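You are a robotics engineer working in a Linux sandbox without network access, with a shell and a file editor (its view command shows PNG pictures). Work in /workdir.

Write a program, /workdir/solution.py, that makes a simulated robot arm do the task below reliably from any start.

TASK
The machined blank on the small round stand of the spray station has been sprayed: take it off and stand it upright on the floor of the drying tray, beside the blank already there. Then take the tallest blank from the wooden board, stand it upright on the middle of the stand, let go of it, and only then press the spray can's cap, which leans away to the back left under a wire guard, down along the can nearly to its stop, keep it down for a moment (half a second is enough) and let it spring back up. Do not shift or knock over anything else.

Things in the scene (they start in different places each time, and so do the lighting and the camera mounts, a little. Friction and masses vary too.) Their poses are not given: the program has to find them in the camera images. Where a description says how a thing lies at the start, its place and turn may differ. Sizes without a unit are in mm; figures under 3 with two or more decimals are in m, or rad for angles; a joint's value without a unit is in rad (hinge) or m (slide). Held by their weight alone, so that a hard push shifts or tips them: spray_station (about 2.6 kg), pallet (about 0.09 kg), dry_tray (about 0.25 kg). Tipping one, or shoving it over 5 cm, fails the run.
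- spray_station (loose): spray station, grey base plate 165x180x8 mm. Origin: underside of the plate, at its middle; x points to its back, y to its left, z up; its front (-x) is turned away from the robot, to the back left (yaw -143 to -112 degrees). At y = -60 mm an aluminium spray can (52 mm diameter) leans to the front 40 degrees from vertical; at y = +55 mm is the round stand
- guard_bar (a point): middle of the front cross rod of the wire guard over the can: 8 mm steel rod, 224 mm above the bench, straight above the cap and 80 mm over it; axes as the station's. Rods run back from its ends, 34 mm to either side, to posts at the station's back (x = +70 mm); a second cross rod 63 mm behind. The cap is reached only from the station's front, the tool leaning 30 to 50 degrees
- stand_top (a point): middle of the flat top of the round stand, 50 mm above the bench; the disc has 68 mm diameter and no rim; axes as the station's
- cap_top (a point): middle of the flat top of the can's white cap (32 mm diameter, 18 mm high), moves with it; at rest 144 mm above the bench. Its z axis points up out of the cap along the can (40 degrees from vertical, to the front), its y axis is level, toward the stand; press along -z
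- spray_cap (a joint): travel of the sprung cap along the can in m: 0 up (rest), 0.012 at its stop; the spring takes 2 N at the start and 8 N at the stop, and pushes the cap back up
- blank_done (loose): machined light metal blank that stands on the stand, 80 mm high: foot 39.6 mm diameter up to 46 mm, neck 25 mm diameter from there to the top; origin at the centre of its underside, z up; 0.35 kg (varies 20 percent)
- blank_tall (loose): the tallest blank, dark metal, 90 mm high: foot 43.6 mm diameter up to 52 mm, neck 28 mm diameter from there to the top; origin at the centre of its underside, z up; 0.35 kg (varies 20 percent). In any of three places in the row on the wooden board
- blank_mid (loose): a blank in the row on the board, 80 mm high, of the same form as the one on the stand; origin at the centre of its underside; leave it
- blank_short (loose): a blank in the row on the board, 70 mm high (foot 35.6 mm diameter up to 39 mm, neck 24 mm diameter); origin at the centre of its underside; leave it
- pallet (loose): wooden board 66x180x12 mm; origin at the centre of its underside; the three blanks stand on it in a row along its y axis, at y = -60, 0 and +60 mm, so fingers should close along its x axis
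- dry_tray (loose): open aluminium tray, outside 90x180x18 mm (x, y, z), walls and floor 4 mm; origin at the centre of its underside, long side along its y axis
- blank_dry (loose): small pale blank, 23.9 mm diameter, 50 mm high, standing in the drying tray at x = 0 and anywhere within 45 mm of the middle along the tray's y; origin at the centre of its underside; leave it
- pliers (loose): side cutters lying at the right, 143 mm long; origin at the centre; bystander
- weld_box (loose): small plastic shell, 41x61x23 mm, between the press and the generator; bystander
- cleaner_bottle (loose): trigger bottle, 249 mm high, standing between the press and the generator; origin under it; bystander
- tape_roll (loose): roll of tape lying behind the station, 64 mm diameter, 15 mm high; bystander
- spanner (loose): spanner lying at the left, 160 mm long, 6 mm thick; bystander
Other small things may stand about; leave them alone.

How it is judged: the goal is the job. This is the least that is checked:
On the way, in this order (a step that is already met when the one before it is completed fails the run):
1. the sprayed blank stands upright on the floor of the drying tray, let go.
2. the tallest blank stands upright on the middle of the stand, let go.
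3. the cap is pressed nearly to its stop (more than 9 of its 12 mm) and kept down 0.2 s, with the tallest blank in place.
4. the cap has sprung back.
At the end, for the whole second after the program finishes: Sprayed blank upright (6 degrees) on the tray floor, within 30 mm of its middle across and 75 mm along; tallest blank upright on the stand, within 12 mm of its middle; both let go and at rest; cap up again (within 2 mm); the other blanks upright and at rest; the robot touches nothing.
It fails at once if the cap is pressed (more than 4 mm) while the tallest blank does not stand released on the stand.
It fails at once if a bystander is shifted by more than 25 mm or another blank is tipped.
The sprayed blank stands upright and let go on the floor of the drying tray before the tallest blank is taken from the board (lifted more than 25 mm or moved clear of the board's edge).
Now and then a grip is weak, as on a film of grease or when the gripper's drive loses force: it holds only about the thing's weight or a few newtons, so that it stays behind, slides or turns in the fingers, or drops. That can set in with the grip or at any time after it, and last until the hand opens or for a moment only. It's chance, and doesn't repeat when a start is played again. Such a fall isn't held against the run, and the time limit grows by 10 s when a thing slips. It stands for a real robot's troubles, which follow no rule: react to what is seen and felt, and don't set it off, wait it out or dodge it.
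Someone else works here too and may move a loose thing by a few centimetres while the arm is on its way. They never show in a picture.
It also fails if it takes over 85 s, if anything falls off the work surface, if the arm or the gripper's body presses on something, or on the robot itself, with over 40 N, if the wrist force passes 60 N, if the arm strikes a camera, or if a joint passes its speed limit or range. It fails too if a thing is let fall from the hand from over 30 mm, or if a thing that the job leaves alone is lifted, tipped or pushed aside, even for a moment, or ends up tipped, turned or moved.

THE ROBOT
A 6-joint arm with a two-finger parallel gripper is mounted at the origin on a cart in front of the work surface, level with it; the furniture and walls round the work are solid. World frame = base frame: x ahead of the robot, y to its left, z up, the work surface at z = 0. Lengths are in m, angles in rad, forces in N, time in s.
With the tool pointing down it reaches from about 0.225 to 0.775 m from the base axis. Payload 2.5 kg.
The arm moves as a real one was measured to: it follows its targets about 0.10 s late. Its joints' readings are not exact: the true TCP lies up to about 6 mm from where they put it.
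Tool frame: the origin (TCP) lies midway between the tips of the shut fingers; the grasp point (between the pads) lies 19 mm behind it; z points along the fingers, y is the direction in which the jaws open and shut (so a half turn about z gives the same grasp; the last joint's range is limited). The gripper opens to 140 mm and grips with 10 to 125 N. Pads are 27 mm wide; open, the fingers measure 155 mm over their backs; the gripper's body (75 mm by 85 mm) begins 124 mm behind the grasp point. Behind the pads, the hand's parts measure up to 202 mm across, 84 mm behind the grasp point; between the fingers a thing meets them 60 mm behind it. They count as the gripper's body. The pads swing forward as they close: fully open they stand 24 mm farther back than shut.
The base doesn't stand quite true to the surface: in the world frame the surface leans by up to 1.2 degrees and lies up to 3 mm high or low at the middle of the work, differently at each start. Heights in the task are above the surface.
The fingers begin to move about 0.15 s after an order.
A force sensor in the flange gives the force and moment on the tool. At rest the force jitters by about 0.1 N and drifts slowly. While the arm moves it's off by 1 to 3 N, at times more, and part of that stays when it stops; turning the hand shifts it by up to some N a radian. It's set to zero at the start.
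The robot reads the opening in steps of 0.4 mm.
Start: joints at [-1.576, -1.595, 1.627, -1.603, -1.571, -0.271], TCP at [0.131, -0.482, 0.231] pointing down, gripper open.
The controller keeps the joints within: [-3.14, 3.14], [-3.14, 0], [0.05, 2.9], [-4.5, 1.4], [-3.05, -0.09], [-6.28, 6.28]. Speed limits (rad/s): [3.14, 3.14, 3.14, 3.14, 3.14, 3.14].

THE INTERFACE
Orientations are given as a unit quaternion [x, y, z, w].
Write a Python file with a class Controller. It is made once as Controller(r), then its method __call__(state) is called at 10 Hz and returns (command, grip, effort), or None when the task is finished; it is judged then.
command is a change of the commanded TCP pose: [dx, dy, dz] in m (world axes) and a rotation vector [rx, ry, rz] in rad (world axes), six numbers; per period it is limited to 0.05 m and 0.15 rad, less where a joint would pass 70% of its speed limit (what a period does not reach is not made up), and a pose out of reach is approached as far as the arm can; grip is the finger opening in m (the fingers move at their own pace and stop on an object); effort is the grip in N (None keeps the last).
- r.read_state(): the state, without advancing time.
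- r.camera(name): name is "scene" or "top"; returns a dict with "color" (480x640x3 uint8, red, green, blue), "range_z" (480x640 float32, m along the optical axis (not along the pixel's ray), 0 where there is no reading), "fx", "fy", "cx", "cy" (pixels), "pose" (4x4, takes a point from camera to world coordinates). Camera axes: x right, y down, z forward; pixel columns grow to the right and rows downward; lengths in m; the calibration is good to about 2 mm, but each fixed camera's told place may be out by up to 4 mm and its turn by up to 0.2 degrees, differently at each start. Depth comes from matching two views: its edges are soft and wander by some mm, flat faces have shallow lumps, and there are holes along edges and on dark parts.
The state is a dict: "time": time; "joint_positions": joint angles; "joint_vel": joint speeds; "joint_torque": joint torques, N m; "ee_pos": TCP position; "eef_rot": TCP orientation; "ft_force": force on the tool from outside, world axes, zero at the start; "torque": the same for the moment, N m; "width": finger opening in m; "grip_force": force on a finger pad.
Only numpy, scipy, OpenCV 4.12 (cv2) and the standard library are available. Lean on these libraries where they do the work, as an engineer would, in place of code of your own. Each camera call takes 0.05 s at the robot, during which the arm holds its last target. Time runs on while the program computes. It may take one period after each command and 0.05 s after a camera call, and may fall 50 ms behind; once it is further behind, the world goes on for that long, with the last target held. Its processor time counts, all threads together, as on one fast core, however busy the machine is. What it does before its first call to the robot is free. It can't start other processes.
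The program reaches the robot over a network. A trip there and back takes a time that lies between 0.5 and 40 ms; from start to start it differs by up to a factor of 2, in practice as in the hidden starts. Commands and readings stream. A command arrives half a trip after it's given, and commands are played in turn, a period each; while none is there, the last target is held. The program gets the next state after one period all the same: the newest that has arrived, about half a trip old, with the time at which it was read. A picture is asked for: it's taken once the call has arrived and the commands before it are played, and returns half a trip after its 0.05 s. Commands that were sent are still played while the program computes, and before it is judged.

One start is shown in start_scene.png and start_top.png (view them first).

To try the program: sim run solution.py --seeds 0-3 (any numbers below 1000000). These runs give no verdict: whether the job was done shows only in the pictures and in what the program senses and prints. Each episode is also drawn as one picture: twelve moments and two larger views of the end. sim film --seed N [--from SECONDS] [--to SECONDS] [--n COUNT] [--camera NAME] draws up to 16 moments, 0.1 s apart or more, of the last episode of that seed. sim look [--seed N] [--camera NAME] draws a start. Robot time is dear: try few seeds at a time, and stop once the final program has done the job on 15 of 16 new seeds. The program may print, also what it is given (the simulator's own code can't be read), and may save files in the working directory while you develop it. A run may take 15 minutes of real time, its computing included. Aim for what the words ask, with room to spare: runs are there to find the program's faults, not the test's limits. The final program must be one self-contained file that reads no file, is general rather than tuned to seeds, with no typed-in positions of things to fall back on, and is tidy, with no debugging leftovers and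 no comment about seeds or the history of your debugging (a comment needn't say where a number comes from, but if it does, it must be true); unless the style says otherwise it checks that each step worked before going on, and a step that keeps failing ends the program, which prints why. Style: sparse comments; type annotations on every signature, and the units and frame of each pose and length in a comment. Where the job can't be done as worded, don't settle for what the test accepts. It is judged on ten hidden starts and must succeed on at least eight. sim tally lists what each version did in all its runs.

View /workdir/start_scene.png

View /workdir/start_top.png

```bash
cd /workdir; ls -la; sim --help; sim run --help; sim look --help; sim film --help; nproc; python3 -V
```

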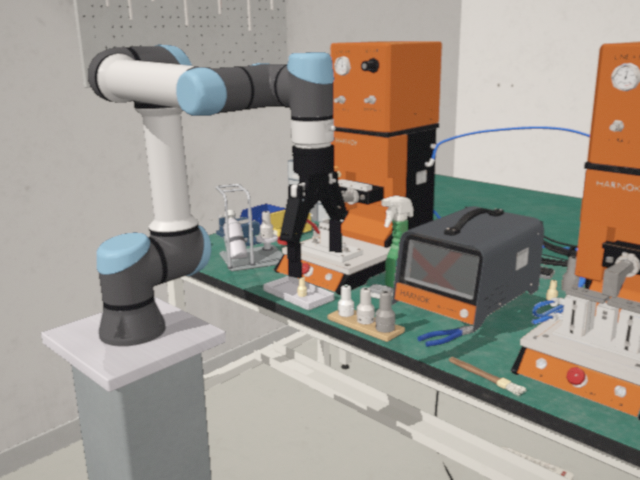

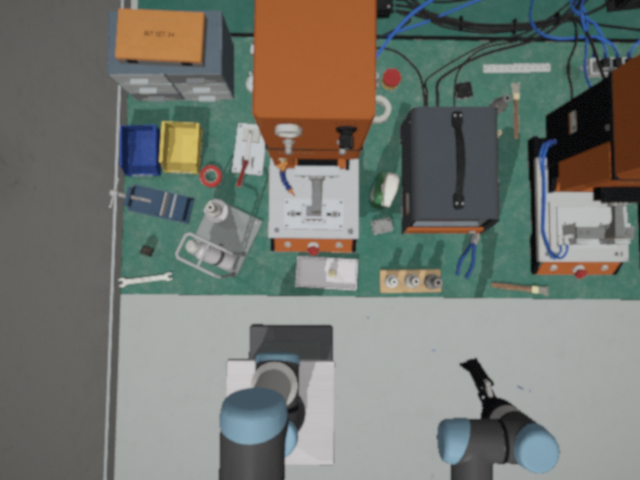

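```text
total 712
drwxr-xr-x  3 agent agent   4096 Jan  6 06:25 .
drwxr-xr-x 23 root  root    4096 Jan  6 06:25 ..
drwxr-xr-x  2 agent agent   4096 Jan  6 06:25 pics
-rw-r--r--  1 agent agent 372036 Jan  1  1970 start_scene.png
-rw-r--r--  1 agent agent 343918 Jan  1  1970 start_top.png
usage: sim [-h] {run,look,film,tally} ...

positional arguments:
  {run,look,film,tally}

options:
  -h, --help            show this help message and exit
usage: sim run [-h] [--seeds SEEDS] [--film] program

positional arguments:
  program

options:
  -h, --help     show this help message and exit
  --seeds SEEDS
  --film
usage: sim look [-h] [--seed SEED] [--camera CAMERA]

options:
  -h, --help       show this help message and exit
  --seed SEED
  --camera CAMERA
usage: sim film [-h] [--seed SEED] [--from START] [--to STOP] [--n N]
                [--camera CAMERA]

options:
  -h, --help       show this help message and exit
  --seed SEED
  --from START
  --to STOP
  --n N
  --camera CAMERA
4
Python 3.13.15
```

```bash
cd /workdir; mkdir -p data; cat > grab.py <<'E'
import numpy as np, pickle, time, os
class Controller:
    def __init__(s,r):
        s.r=r
        d={'state':r.read_state()}
        for n in ('top','scene'):
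            d[n]=[r.camera(n) for _ in range(4)]
        d['state2']=r.read_state()
        k=len(os.listdir('data'))
        pickle.dump(d,open(f'data/s{k}.pkl','wb'))
        print(k,d['state'],d['state2']['time'])
        for n in ('top','scene'):
            c=d[n][0];print(n,c['fx'],c['fy'],c['cx'],c['cy'],c['pose'])
    def __call__(s,st): return None
E
sim run grab.py --seeds 0-3; ls data pics; python3 -c "import matplotlib" ; pip list 2>/dev/null
```

```text
seed 0: ran (2.02 s)
  peaks (forces smoothed over 0.04 s; joint_speed as a share of its limit): {'wrist_N': 0.02, 'joint_speed': 0.0}
  printed:
    3 {'time': 0.0, 'joint_positions': array([-1.576308, -1.5945  ,  1.627212, -1.6035  , -1.5708  , -0.27132 ]), 'joint_vel': array([ 0.0017163 , -0.00053779, -0.00200735, -0.0021611 , -0.00111307,
           -0.0006291 ]), 'joint_torque': array([-1.37225595e-01, -2.19658048e+01, -2.37496639e+01, -2.70980408e+00,
           -1.20863908e-02,  1.30029162e-02]), 'ee_pos': array([ 0.13134166, -0.48244554,  0.23119296]), 'eef_rot': array([ 7.94571989e-01, -6.07169955e-01, -3.97505524e-06, -2.21493184e-06]), 'ft_force': array([0., 0., 0.]), 'torque': array([-6.57360591e-05, -9.24927352e-04,  5.59498174e-04]), 'grip_force': 0.0, 'width': 0.13986} 0.7
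    top 492.7332162949841 492.7332162949841 317.8575608835648 232.02884130453307 [[ 0.00409988 -0.99719792  0.07469607  0.44913581]
     [-0.99994828 -0.003393    0.00958792 -0.09527749]
     [-0.00930761 -0.07473151 -0.99716025  1.46195908]
     [ 0.          0.          0.          1.        ]]
    scene 634.6856826239527 634.6856826239527 321.14405294090545 230.6054042946893 [[ 0.69653898 -0.23084648  0.67936982 -0.63775802]
     [-0.71650489 -0.17345858  0.67567216 -1.26982653]
     [-0.03813401 -0.95740379 -0.28622329  0.63994009]
     [ 0.          0.          0.          1.        ]]
seed 1: ran (1.94 s)
  peaks (forces smoothed over 0.04 s; joint_speed as a share of its limit): {'wrist_N': 0.03, 'joint_speed': 0.0}
  printed:
    1 {'time': 0.0, 'joint_positions': array([-1.576296, -1.5945  ,  1.6272  , -1.603512, -1.5708  , -0.271296]), 'joint_vel': array([-0.00066102,  0.00055443, -0.00245628,  0.0003077 ,  0.00282211,
            0.00183669]), 'joint_torque': array([  0.43711612, -22.53878862, -23.70239129,  -2.68149396,
             0.05464552,   0.03009237]), 'ee_pos': array([ 0.13134741, -0.48245237,  0.23120006]), 'eef_rot': array([ 7.94568346e-01, -6.07174722e-01,  3.25845323e-06,  7.35988662e-06]), 'ft_force': array([0., 0., 0.]), 'torque': array([0.01072043, 0.00714654, 0.00403958]), 'grip_force': 0.0, 'width': 0.13986} 0.625
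    top 492.7332162949841 492.7332162949841 317.8575608835648 232.02884130453307 [[-0.01924184 -0.99924514  0.03374763  0.47500534]
     [-0.99977985  0.01894775 -0.00901269 -0.08885351]
     [ 0.00836644 -0.03391362 -0.99938975  1.45734499]
     [ 0.          0.          0.          1.        ]]
    scene 634.6856826239527 634.6856826239527 321.14405294090545 230.6054042946893 [[ 0.69997839 -0.22840568  0.67665435 -0.6116663 ]
     [-0.71402352 -0.20503106  0.66942712 -1.24410602]
     [-0.0141658  -0.95173164 -0.30660434  0.67470429]
     [ 0.          0.          0.          1.        ]]
seed 2: ran (2.02 s)
  peaks (forces smoothed over 0.04 s; joint_speed as a share of its limit): {'wrist_N': 0.02, 'joint_speed': 0.0}
  printed:
    2 {'time': 0.0, 'joint_positions': array([-1.576284, -1.5945  ,  1.627212, -1.6035  , -1.570812, -0.271284]), 'joint_vel': array([-0.00094979, -0.00110876,  0.00228472,  0.00015208,  0.00198115,
           -0.00229961]), 'joint_torque': array([-2.69508514e-01, -2.19161535e+01, -2.37570951e+01, -2.71572610e+00,
           -1.64359691e-02, -2.33495100e-02]), 'ee_pos': array([ 0.13134912, -0.48244236,  0.23119296]), 'eef_rot': array([ 7.94568346e-01, -6.07174722e-01, -8.76245174e-06,  1.40201903e-06]), 'ft_force': array([0., 0., 0.]), 'torque': array([-0.00016457,  0.00155744,  0.00117446]), 'grip_force': 0.0, 'width': 0.13986} 0.7
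    top 492.7332162949841 492.7332162949841 317.8575608835648 232.02884130453307 [[-0.02904643 -0.99676979  0.07487517  0.43018072]
     [-0.99940907  0.03033728  0.01616043 -0.11758744]
     [-0.01837974 -0.07436152 -0.99706196  1.48177809]
     [ 0.          0.          0.          1.        ]]
    scene 634.6856826239527 634.6856826239527 321.14405294090545 230.6054042946893 [[ 0.70219685 -0.20623248  0.68146001 -0.644294  ]
     [-0.71197649 -0.19934883  0.67331235 -1.27356024]
     [-0.00301062 -0.95798132 -0.2868148   0.6394205 ]
     [ 0.          0.          0.          1.        ]]
seed 3: ran (1.93 s)
  peaks (forces smoothed over 0.04 s; joint_speed as a share of its limit): {'wrist_N': 0.03, 'joint_speed': 0.0}
  printed:
    0 {'time': 0.0, 'joint_positions': array([-1.576296, -1.5945  ,  1.6272  , -1.6035  , -1.570788, -0.271296]), 'joint_vel': array([-0.00099728,  0.00146466, -0.00040835,  0.00170373, -0.00050249,
           -0.00131511]), 'joint_torque': array([-5.33890412e-01, -2.23075178e+01, -2.37428412e+01, -2.66394456e+00,
           -3.25067959e-02, -4.63122698e-03]), 'ee_pos': array([ 0.13135156, -0.48244827,  0.23119886]), 'eef_rot': array([ 7.94568346e-01, -6.07174722e-01,  4.42905252e-06, -1.04426101e-06]), 'ft_force': array([0., 0., 0.]), 'torque': array([-0.0084396 ,  0.00132187,  0.00643372]), 'grip_force': 0.0, 'width': 0.13986} 0.6167
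    top 492.7332162949841 492.7332162949841 317.8575608835648 232.02884130453307 [[-0.01244147 -0.99687889  0.07795955  0.42157331]
     [-0.99986915  0.01320905  0.00933791 -0.10606765]
     [-0.01033854 -0.07783317 -0.99691279  1.47380968]
     [ 0.          0.          0.          1.        ]]
    scene 634.6856826239527 634.6856826239527 321.14405294090545 230.6054042946893 [[ 0.71353533 -0.17025829  0.67961714 -0.64596052]
     [-0.69974098 -0.22173471  0.67911433 -1.25705098]
     [ 0.03506986 -0.96012803 -0.27735225  0.63212494]
     [ 0.          0.          0.          1.        ]]
4 run
data:
s0.pkl
s1.pkl
s2.pkl
s3.pkl

pics:
Traceback (most recent call last):
  File "<string>", line 1, in <module>
    import matplotlib
ModuleNotFoundError: No module named 'matplotlib'
```

```bash
cd /workdir; cat > viz.py <<'E'
import pickle,numpy as np,cv2,sys
def cloud(c,z=None):
    z=c['range_z'] if z is None else z
    v,u=np.mgrid[:480,:640]
    P=np.stack([(u-c['cx'])/c['fx']*z,(v-c['cy'])/c['fy']*z,z],-1)
    return P@c['pose'][:3,:3].T+c['pose'][:3,3]
if __name__=='__main__':
  for k in map(int,sys.argv[1:]):
    d=pickle.load(open(f'data/s{k}.pkl','rb'))
    for n,box in (('top',(150,330,130,480)),('scene',(165,365,190,440))):
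        c=d[n][0]
        P=cloud(c)
        h=cv2.applyColorMap(np.clip((P[...,2]+.02)/.18*255,0,255).astype(np.uint8),cv2.COLORMAP_TURBO)
        h[c['range_z']==0]=0
        a,b,e,f=box
        im=np.vstack([c['color'][a:b,e:f,::-1],h[a:b,e:f]])
        cv2.imwrite(f'pics/{n}{k}.png',cv2.resize(im,None,fx=4,fy=4,interpolation=cv2.INTER_NEAREST))
        Z=np.array([x['range_z'] for x in d[n]]); ok=(Z>0).all(0)
        print(n,np.median(Z.std(0)[ok]),ok.mean(),(Z[0]>0).mean())
E
python3 viz.py 0 1 2 3; ls run 4
```

View /workdir/pics/top0.png

View /workdir/pics/scene0.png

```text
top 0.0033719891 0.9056412760416667 0.9461295572916667
scene 0.004446641 0.8423958333333333 0.8951432291666667
top 0.0033260894 0.901435546875 0.9454622395833333
scene 0.004342556 0.843408203125 0.895166015625
top 0.003370043 0.9069563802083334 0.9481412760416666
scene 0.0044014794 0.8429915364583334 0.8961263020833333
top 0.0032896951 0.9072037760416667 0.9469303385416666
scene 0.004464977 0.8483463541666667 0.8992317708333334
ls: cannot access 'run': No such file or directory
ls: cannot access '4': No such file or directory
```

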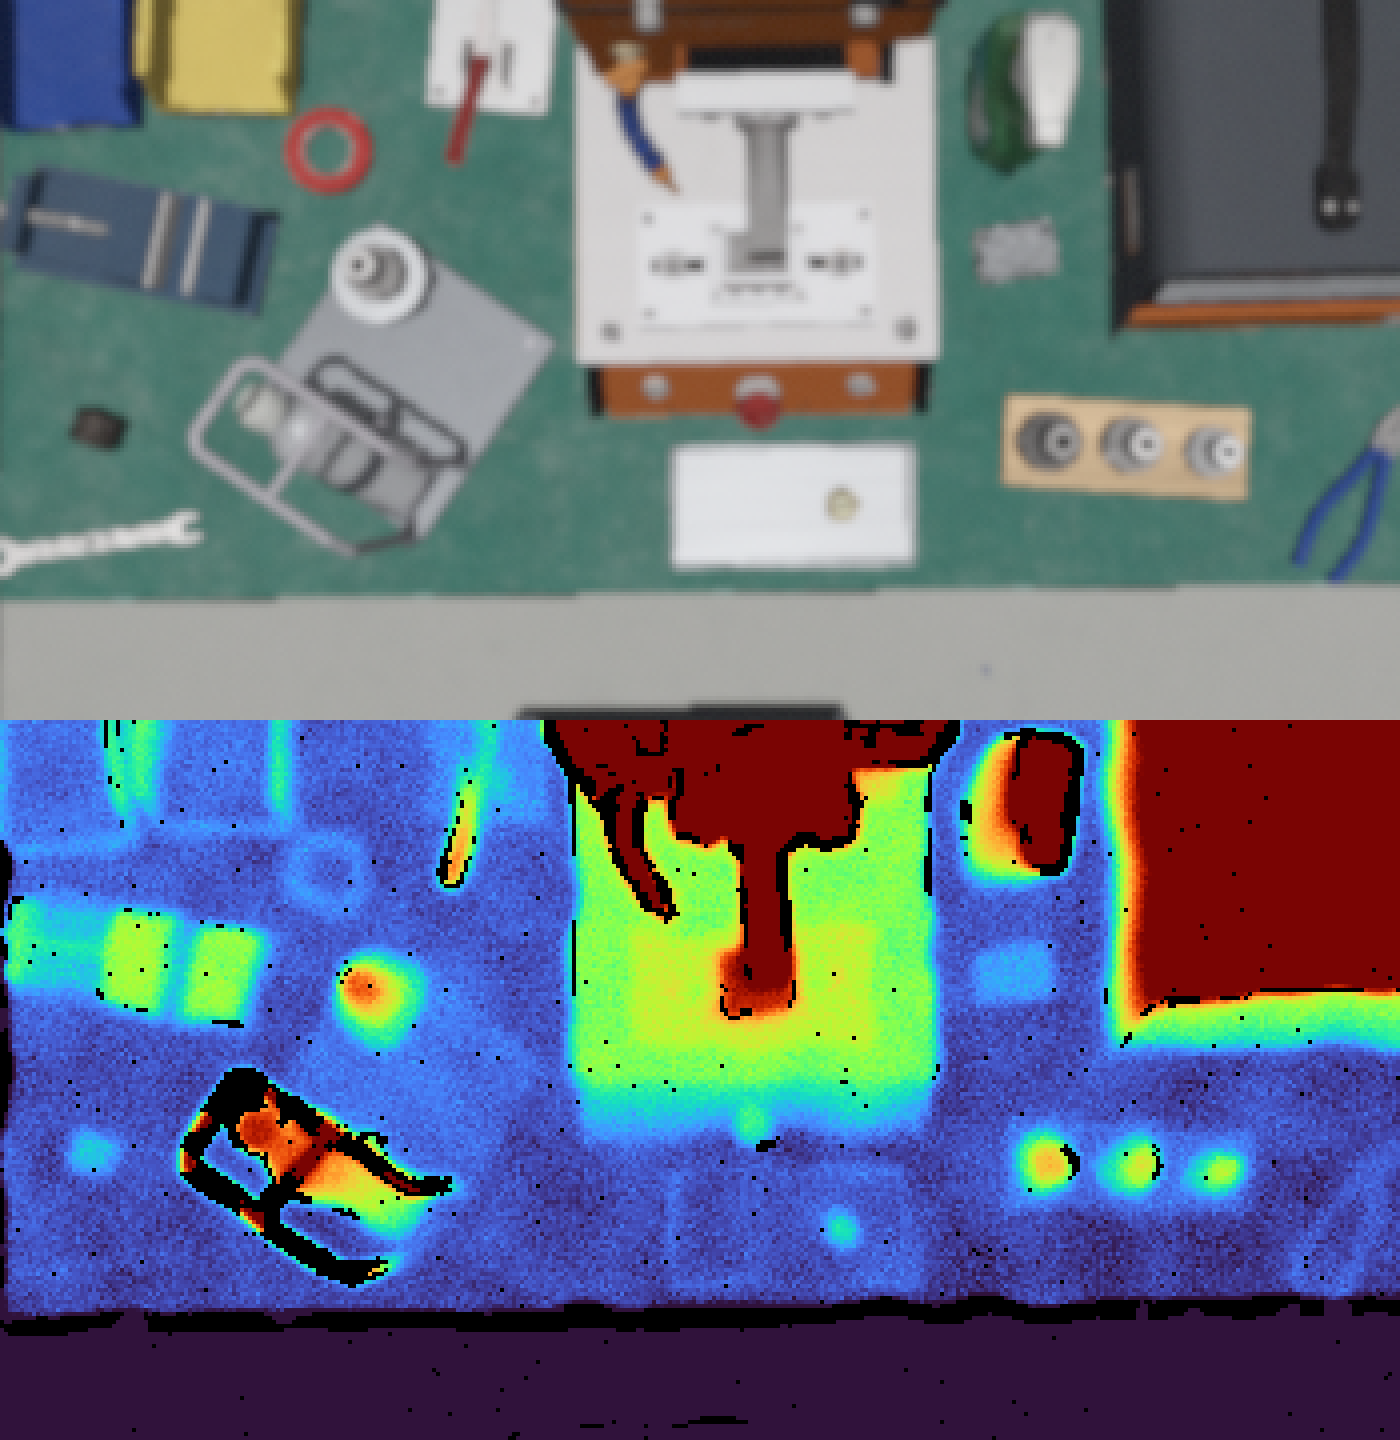

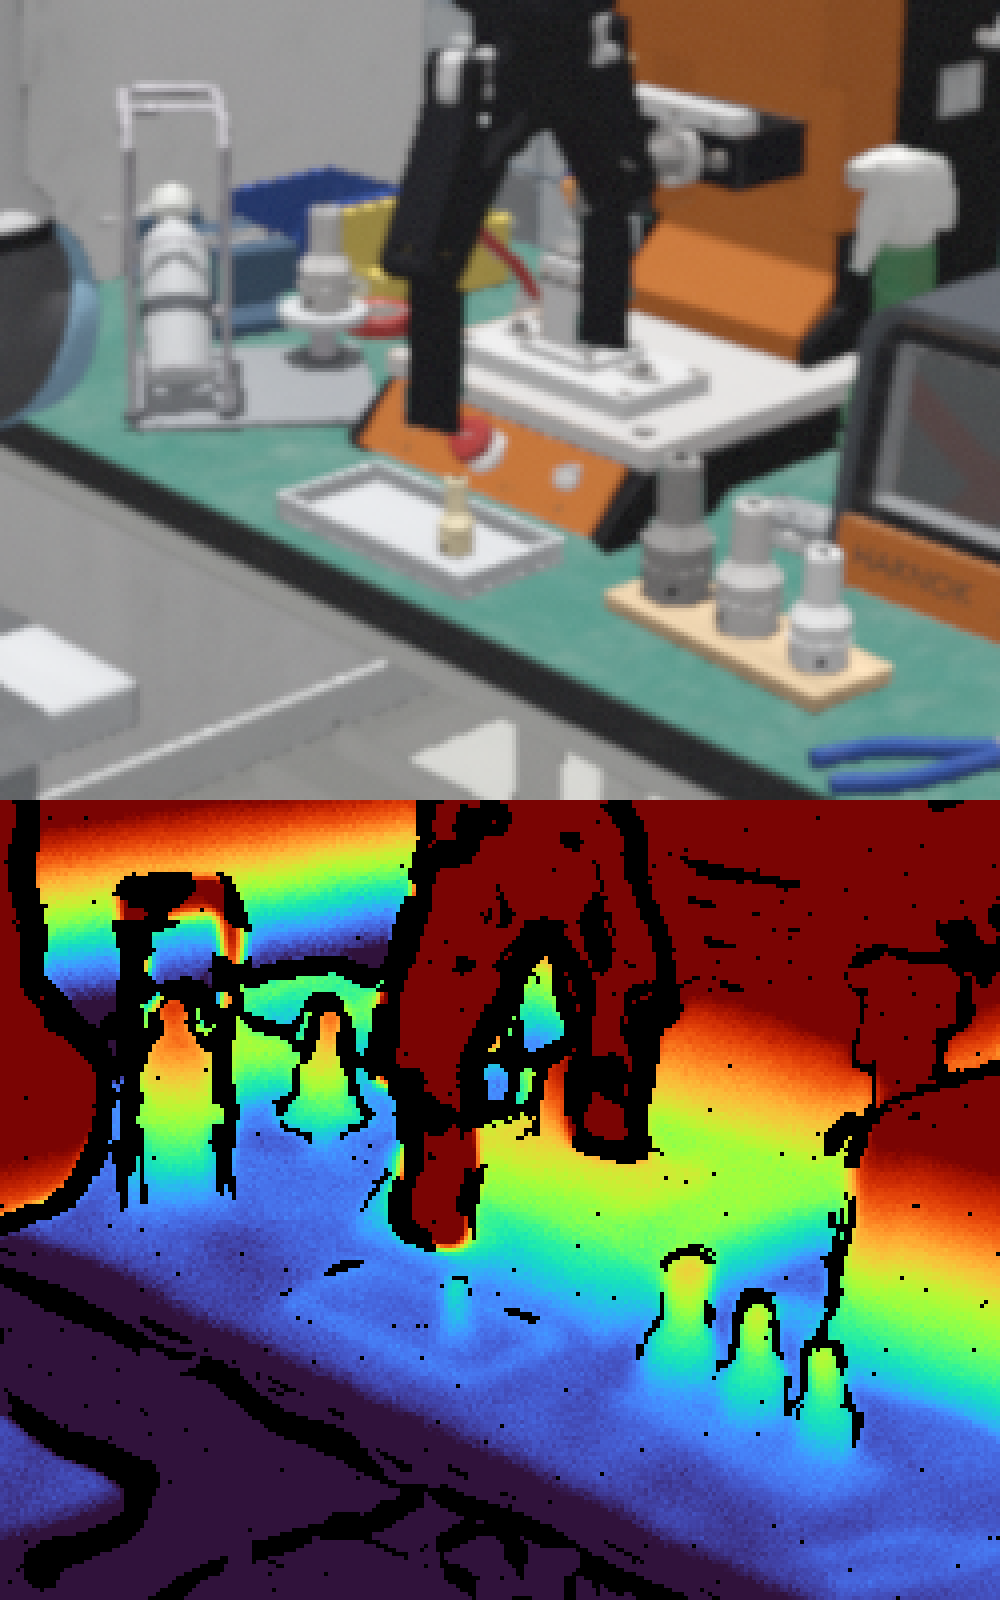

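```bash
cd /workdir; sim run grab.py --seeds 4-15 >/dev/null; ls data; cat > mont.py <<'E'
import pickle,numpy as np,cv2,glob
from viz import cloud
fs=sorted(glob.glob('data/s*.pkl'),key=lambda f:int(f[6:-4]))
T=[];S=[]
for f in fs:
    d=pickle.load(open(f,'rb'));c=d['top'][0]
    # orthophoto at z=0
    X,Y=np.meshgrid(np.arange(.68,.24,-.0013),np.arange(.55,-.55,-.0013),indexing='ij')
    P=(np.stack([X,Y,0*X],-1)-c['pose'][:3,3])@c['pose'][:3,:3]
    im=cv2.remap(c['color'][...,::-1].copy(),(P[...,0]/P[...,2]*c['fx']+c['cx']).astype('f4'),(P[...,1]/P[...,2]*c['fy']+c['cy']).astype('f4'),cv2.INTER_CUBIC)
    cv2.putText(im,f,(5,20),0,.6,(0,0,255),2);T.append(im)
for j in range(0,len(T),8):
    cv2.imwrite(f'pics/mont{j//8}.png',np.vstack([np.hstack(T[i:i+2]) for i in range(j,j+8,2)]))
E
python3 mont.py
```

View /workdir/pics/mont0.png

View /workdir/pics/mont1.png

```text
s0.pkl
s1.pkl
s10.pkl
s11.pkl
s12.pkl
s13.pkl
s14.pkl
s15.pkl
s2.pkl
s3.pkl
s4.pkl
s5.pkl
s6.pkl
s7.pkl
s8.pkl
s9.pkl
```

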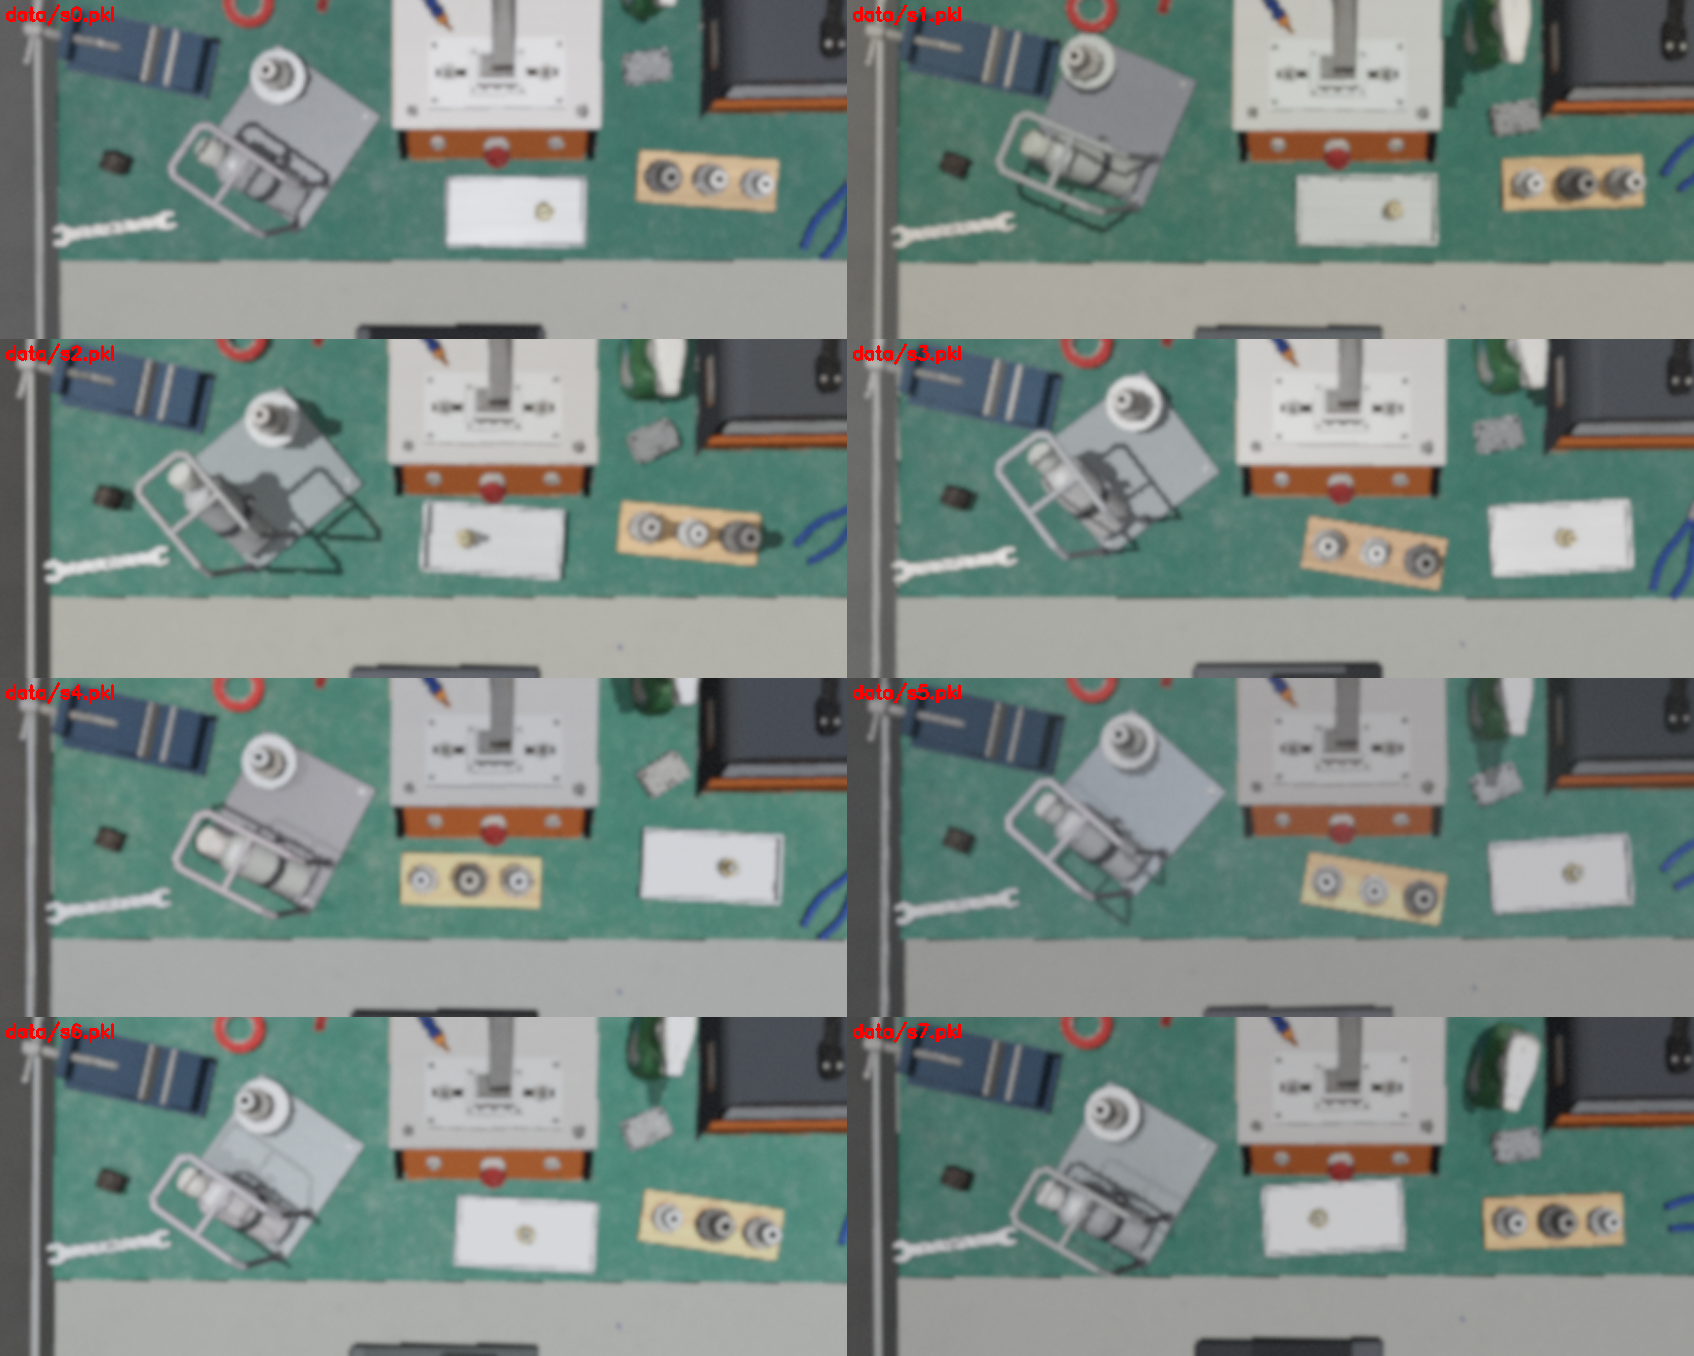

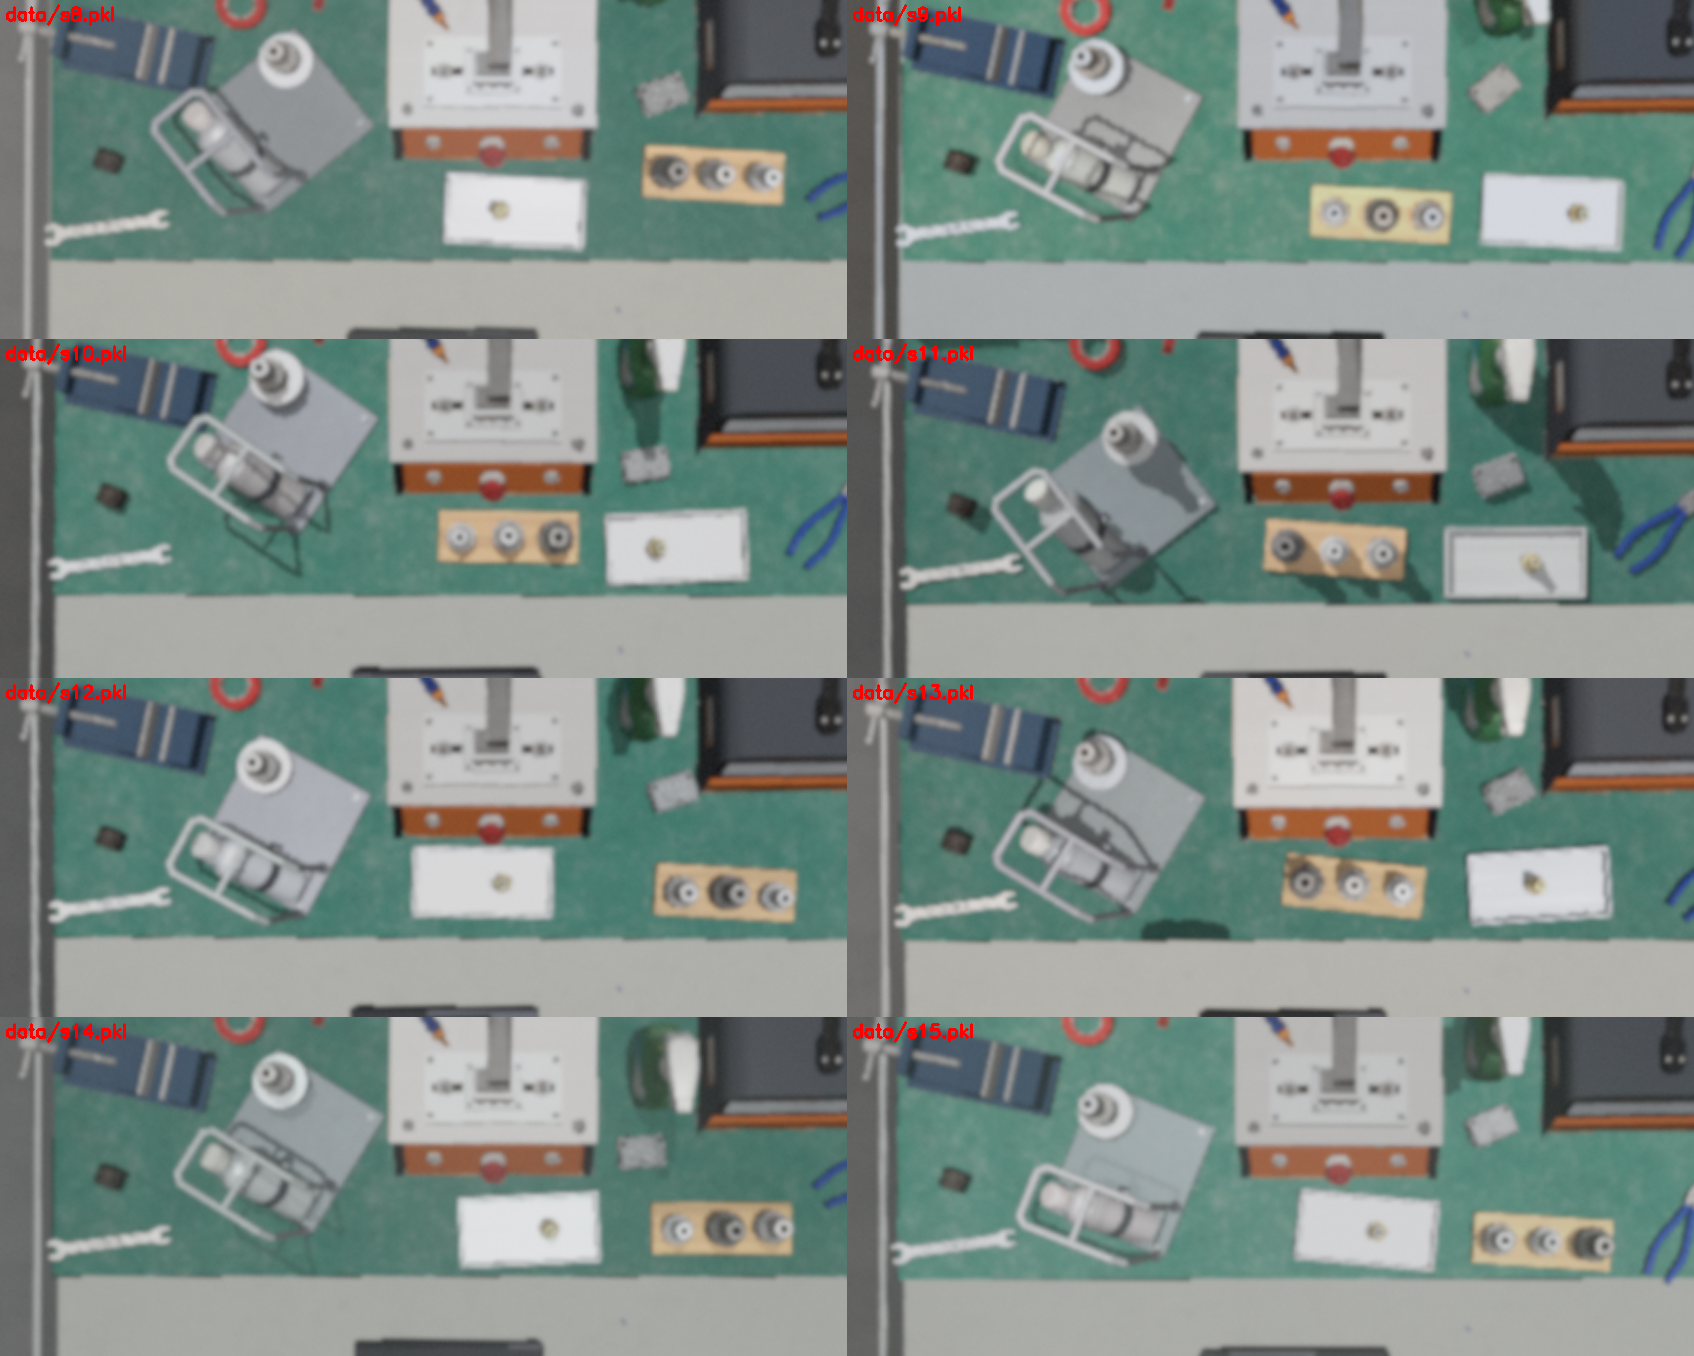

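```bash
cd /workdir; cat > z.py <<'E'
import pickle,numpy as np,cv2
from viz import cloud
rows=[]
for k in (0,5,11):
    d=pickle.load(open(f'data/s{k}.pkl','rb'))
    a=np.mean([c['color'] for c in d['scene']],0).astype('u1')[175:335,205:415,::-1]
    b=np.mean([c['color'] for c in d['top']],0).astype('u1')[170:330,160:290,::-1]
    rows.append(cv2.resize(np.hstack([a,b]),None,fx=5,fy=5,interpolation=cv2.INTER_CUBIC))
cv2.imwrite('pics/z.png',np.vstack(rows[1:]))
# height map of the whole bench
d=pickle.load(open('data/s0.pkl','rb'));H=np.full((250,400),np.nan)
for n in ('top','scene'):
  Z=np.array([x['range_z'] for x in d[n]]);z=np.where((Z>0).all(0),np.median(Z,0),0)
  P=cloud(d[n][0],z)[z>0];i=((1.2-P[:,0])/.004).astype(int);j=((.8-P[:,1])/.004).astype(int);ok=(i>=0)&(i<250)&(j>=0)&(j<400)
  np.fmax.at(H,(i[ok],j[ok]),P[ok,2])
h=cv2.applyColorMap(np.clip(np.nan_to_num(H)/.5*255,0,255).astype('u1'),cv2.COLORMAP_TURBO);h[np.isnan(H)]=0
h=cv2.resize(h,None,fx=4,fy=4,interpolation=0)
for x in np.arange(.3,1.2,.1): cv2.line(h,(0,int((1.2-x)*1000)),(1600,int((1.2-x)*1000)),(255,255,255));cv2.putText(h,f'{x:.1f}',(0,int((1.2-x)*1000)),0,.6,(255,255,255))
for y in np.arange(-.7,.8,.1): cv2.line(h,(int((.8-y)*1000),0),(int((.8-y)*1000),1000),(255,255,255));cv2.putText(h,f'{y:.1f}',(int((.8-y)*1000),990),0,.6,(255,255,255))
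cv2.imwrite('pics/h.png',h)
E
python3 z.py
```

View /workdir/pics/z.png

View /workdir/pics/h.png

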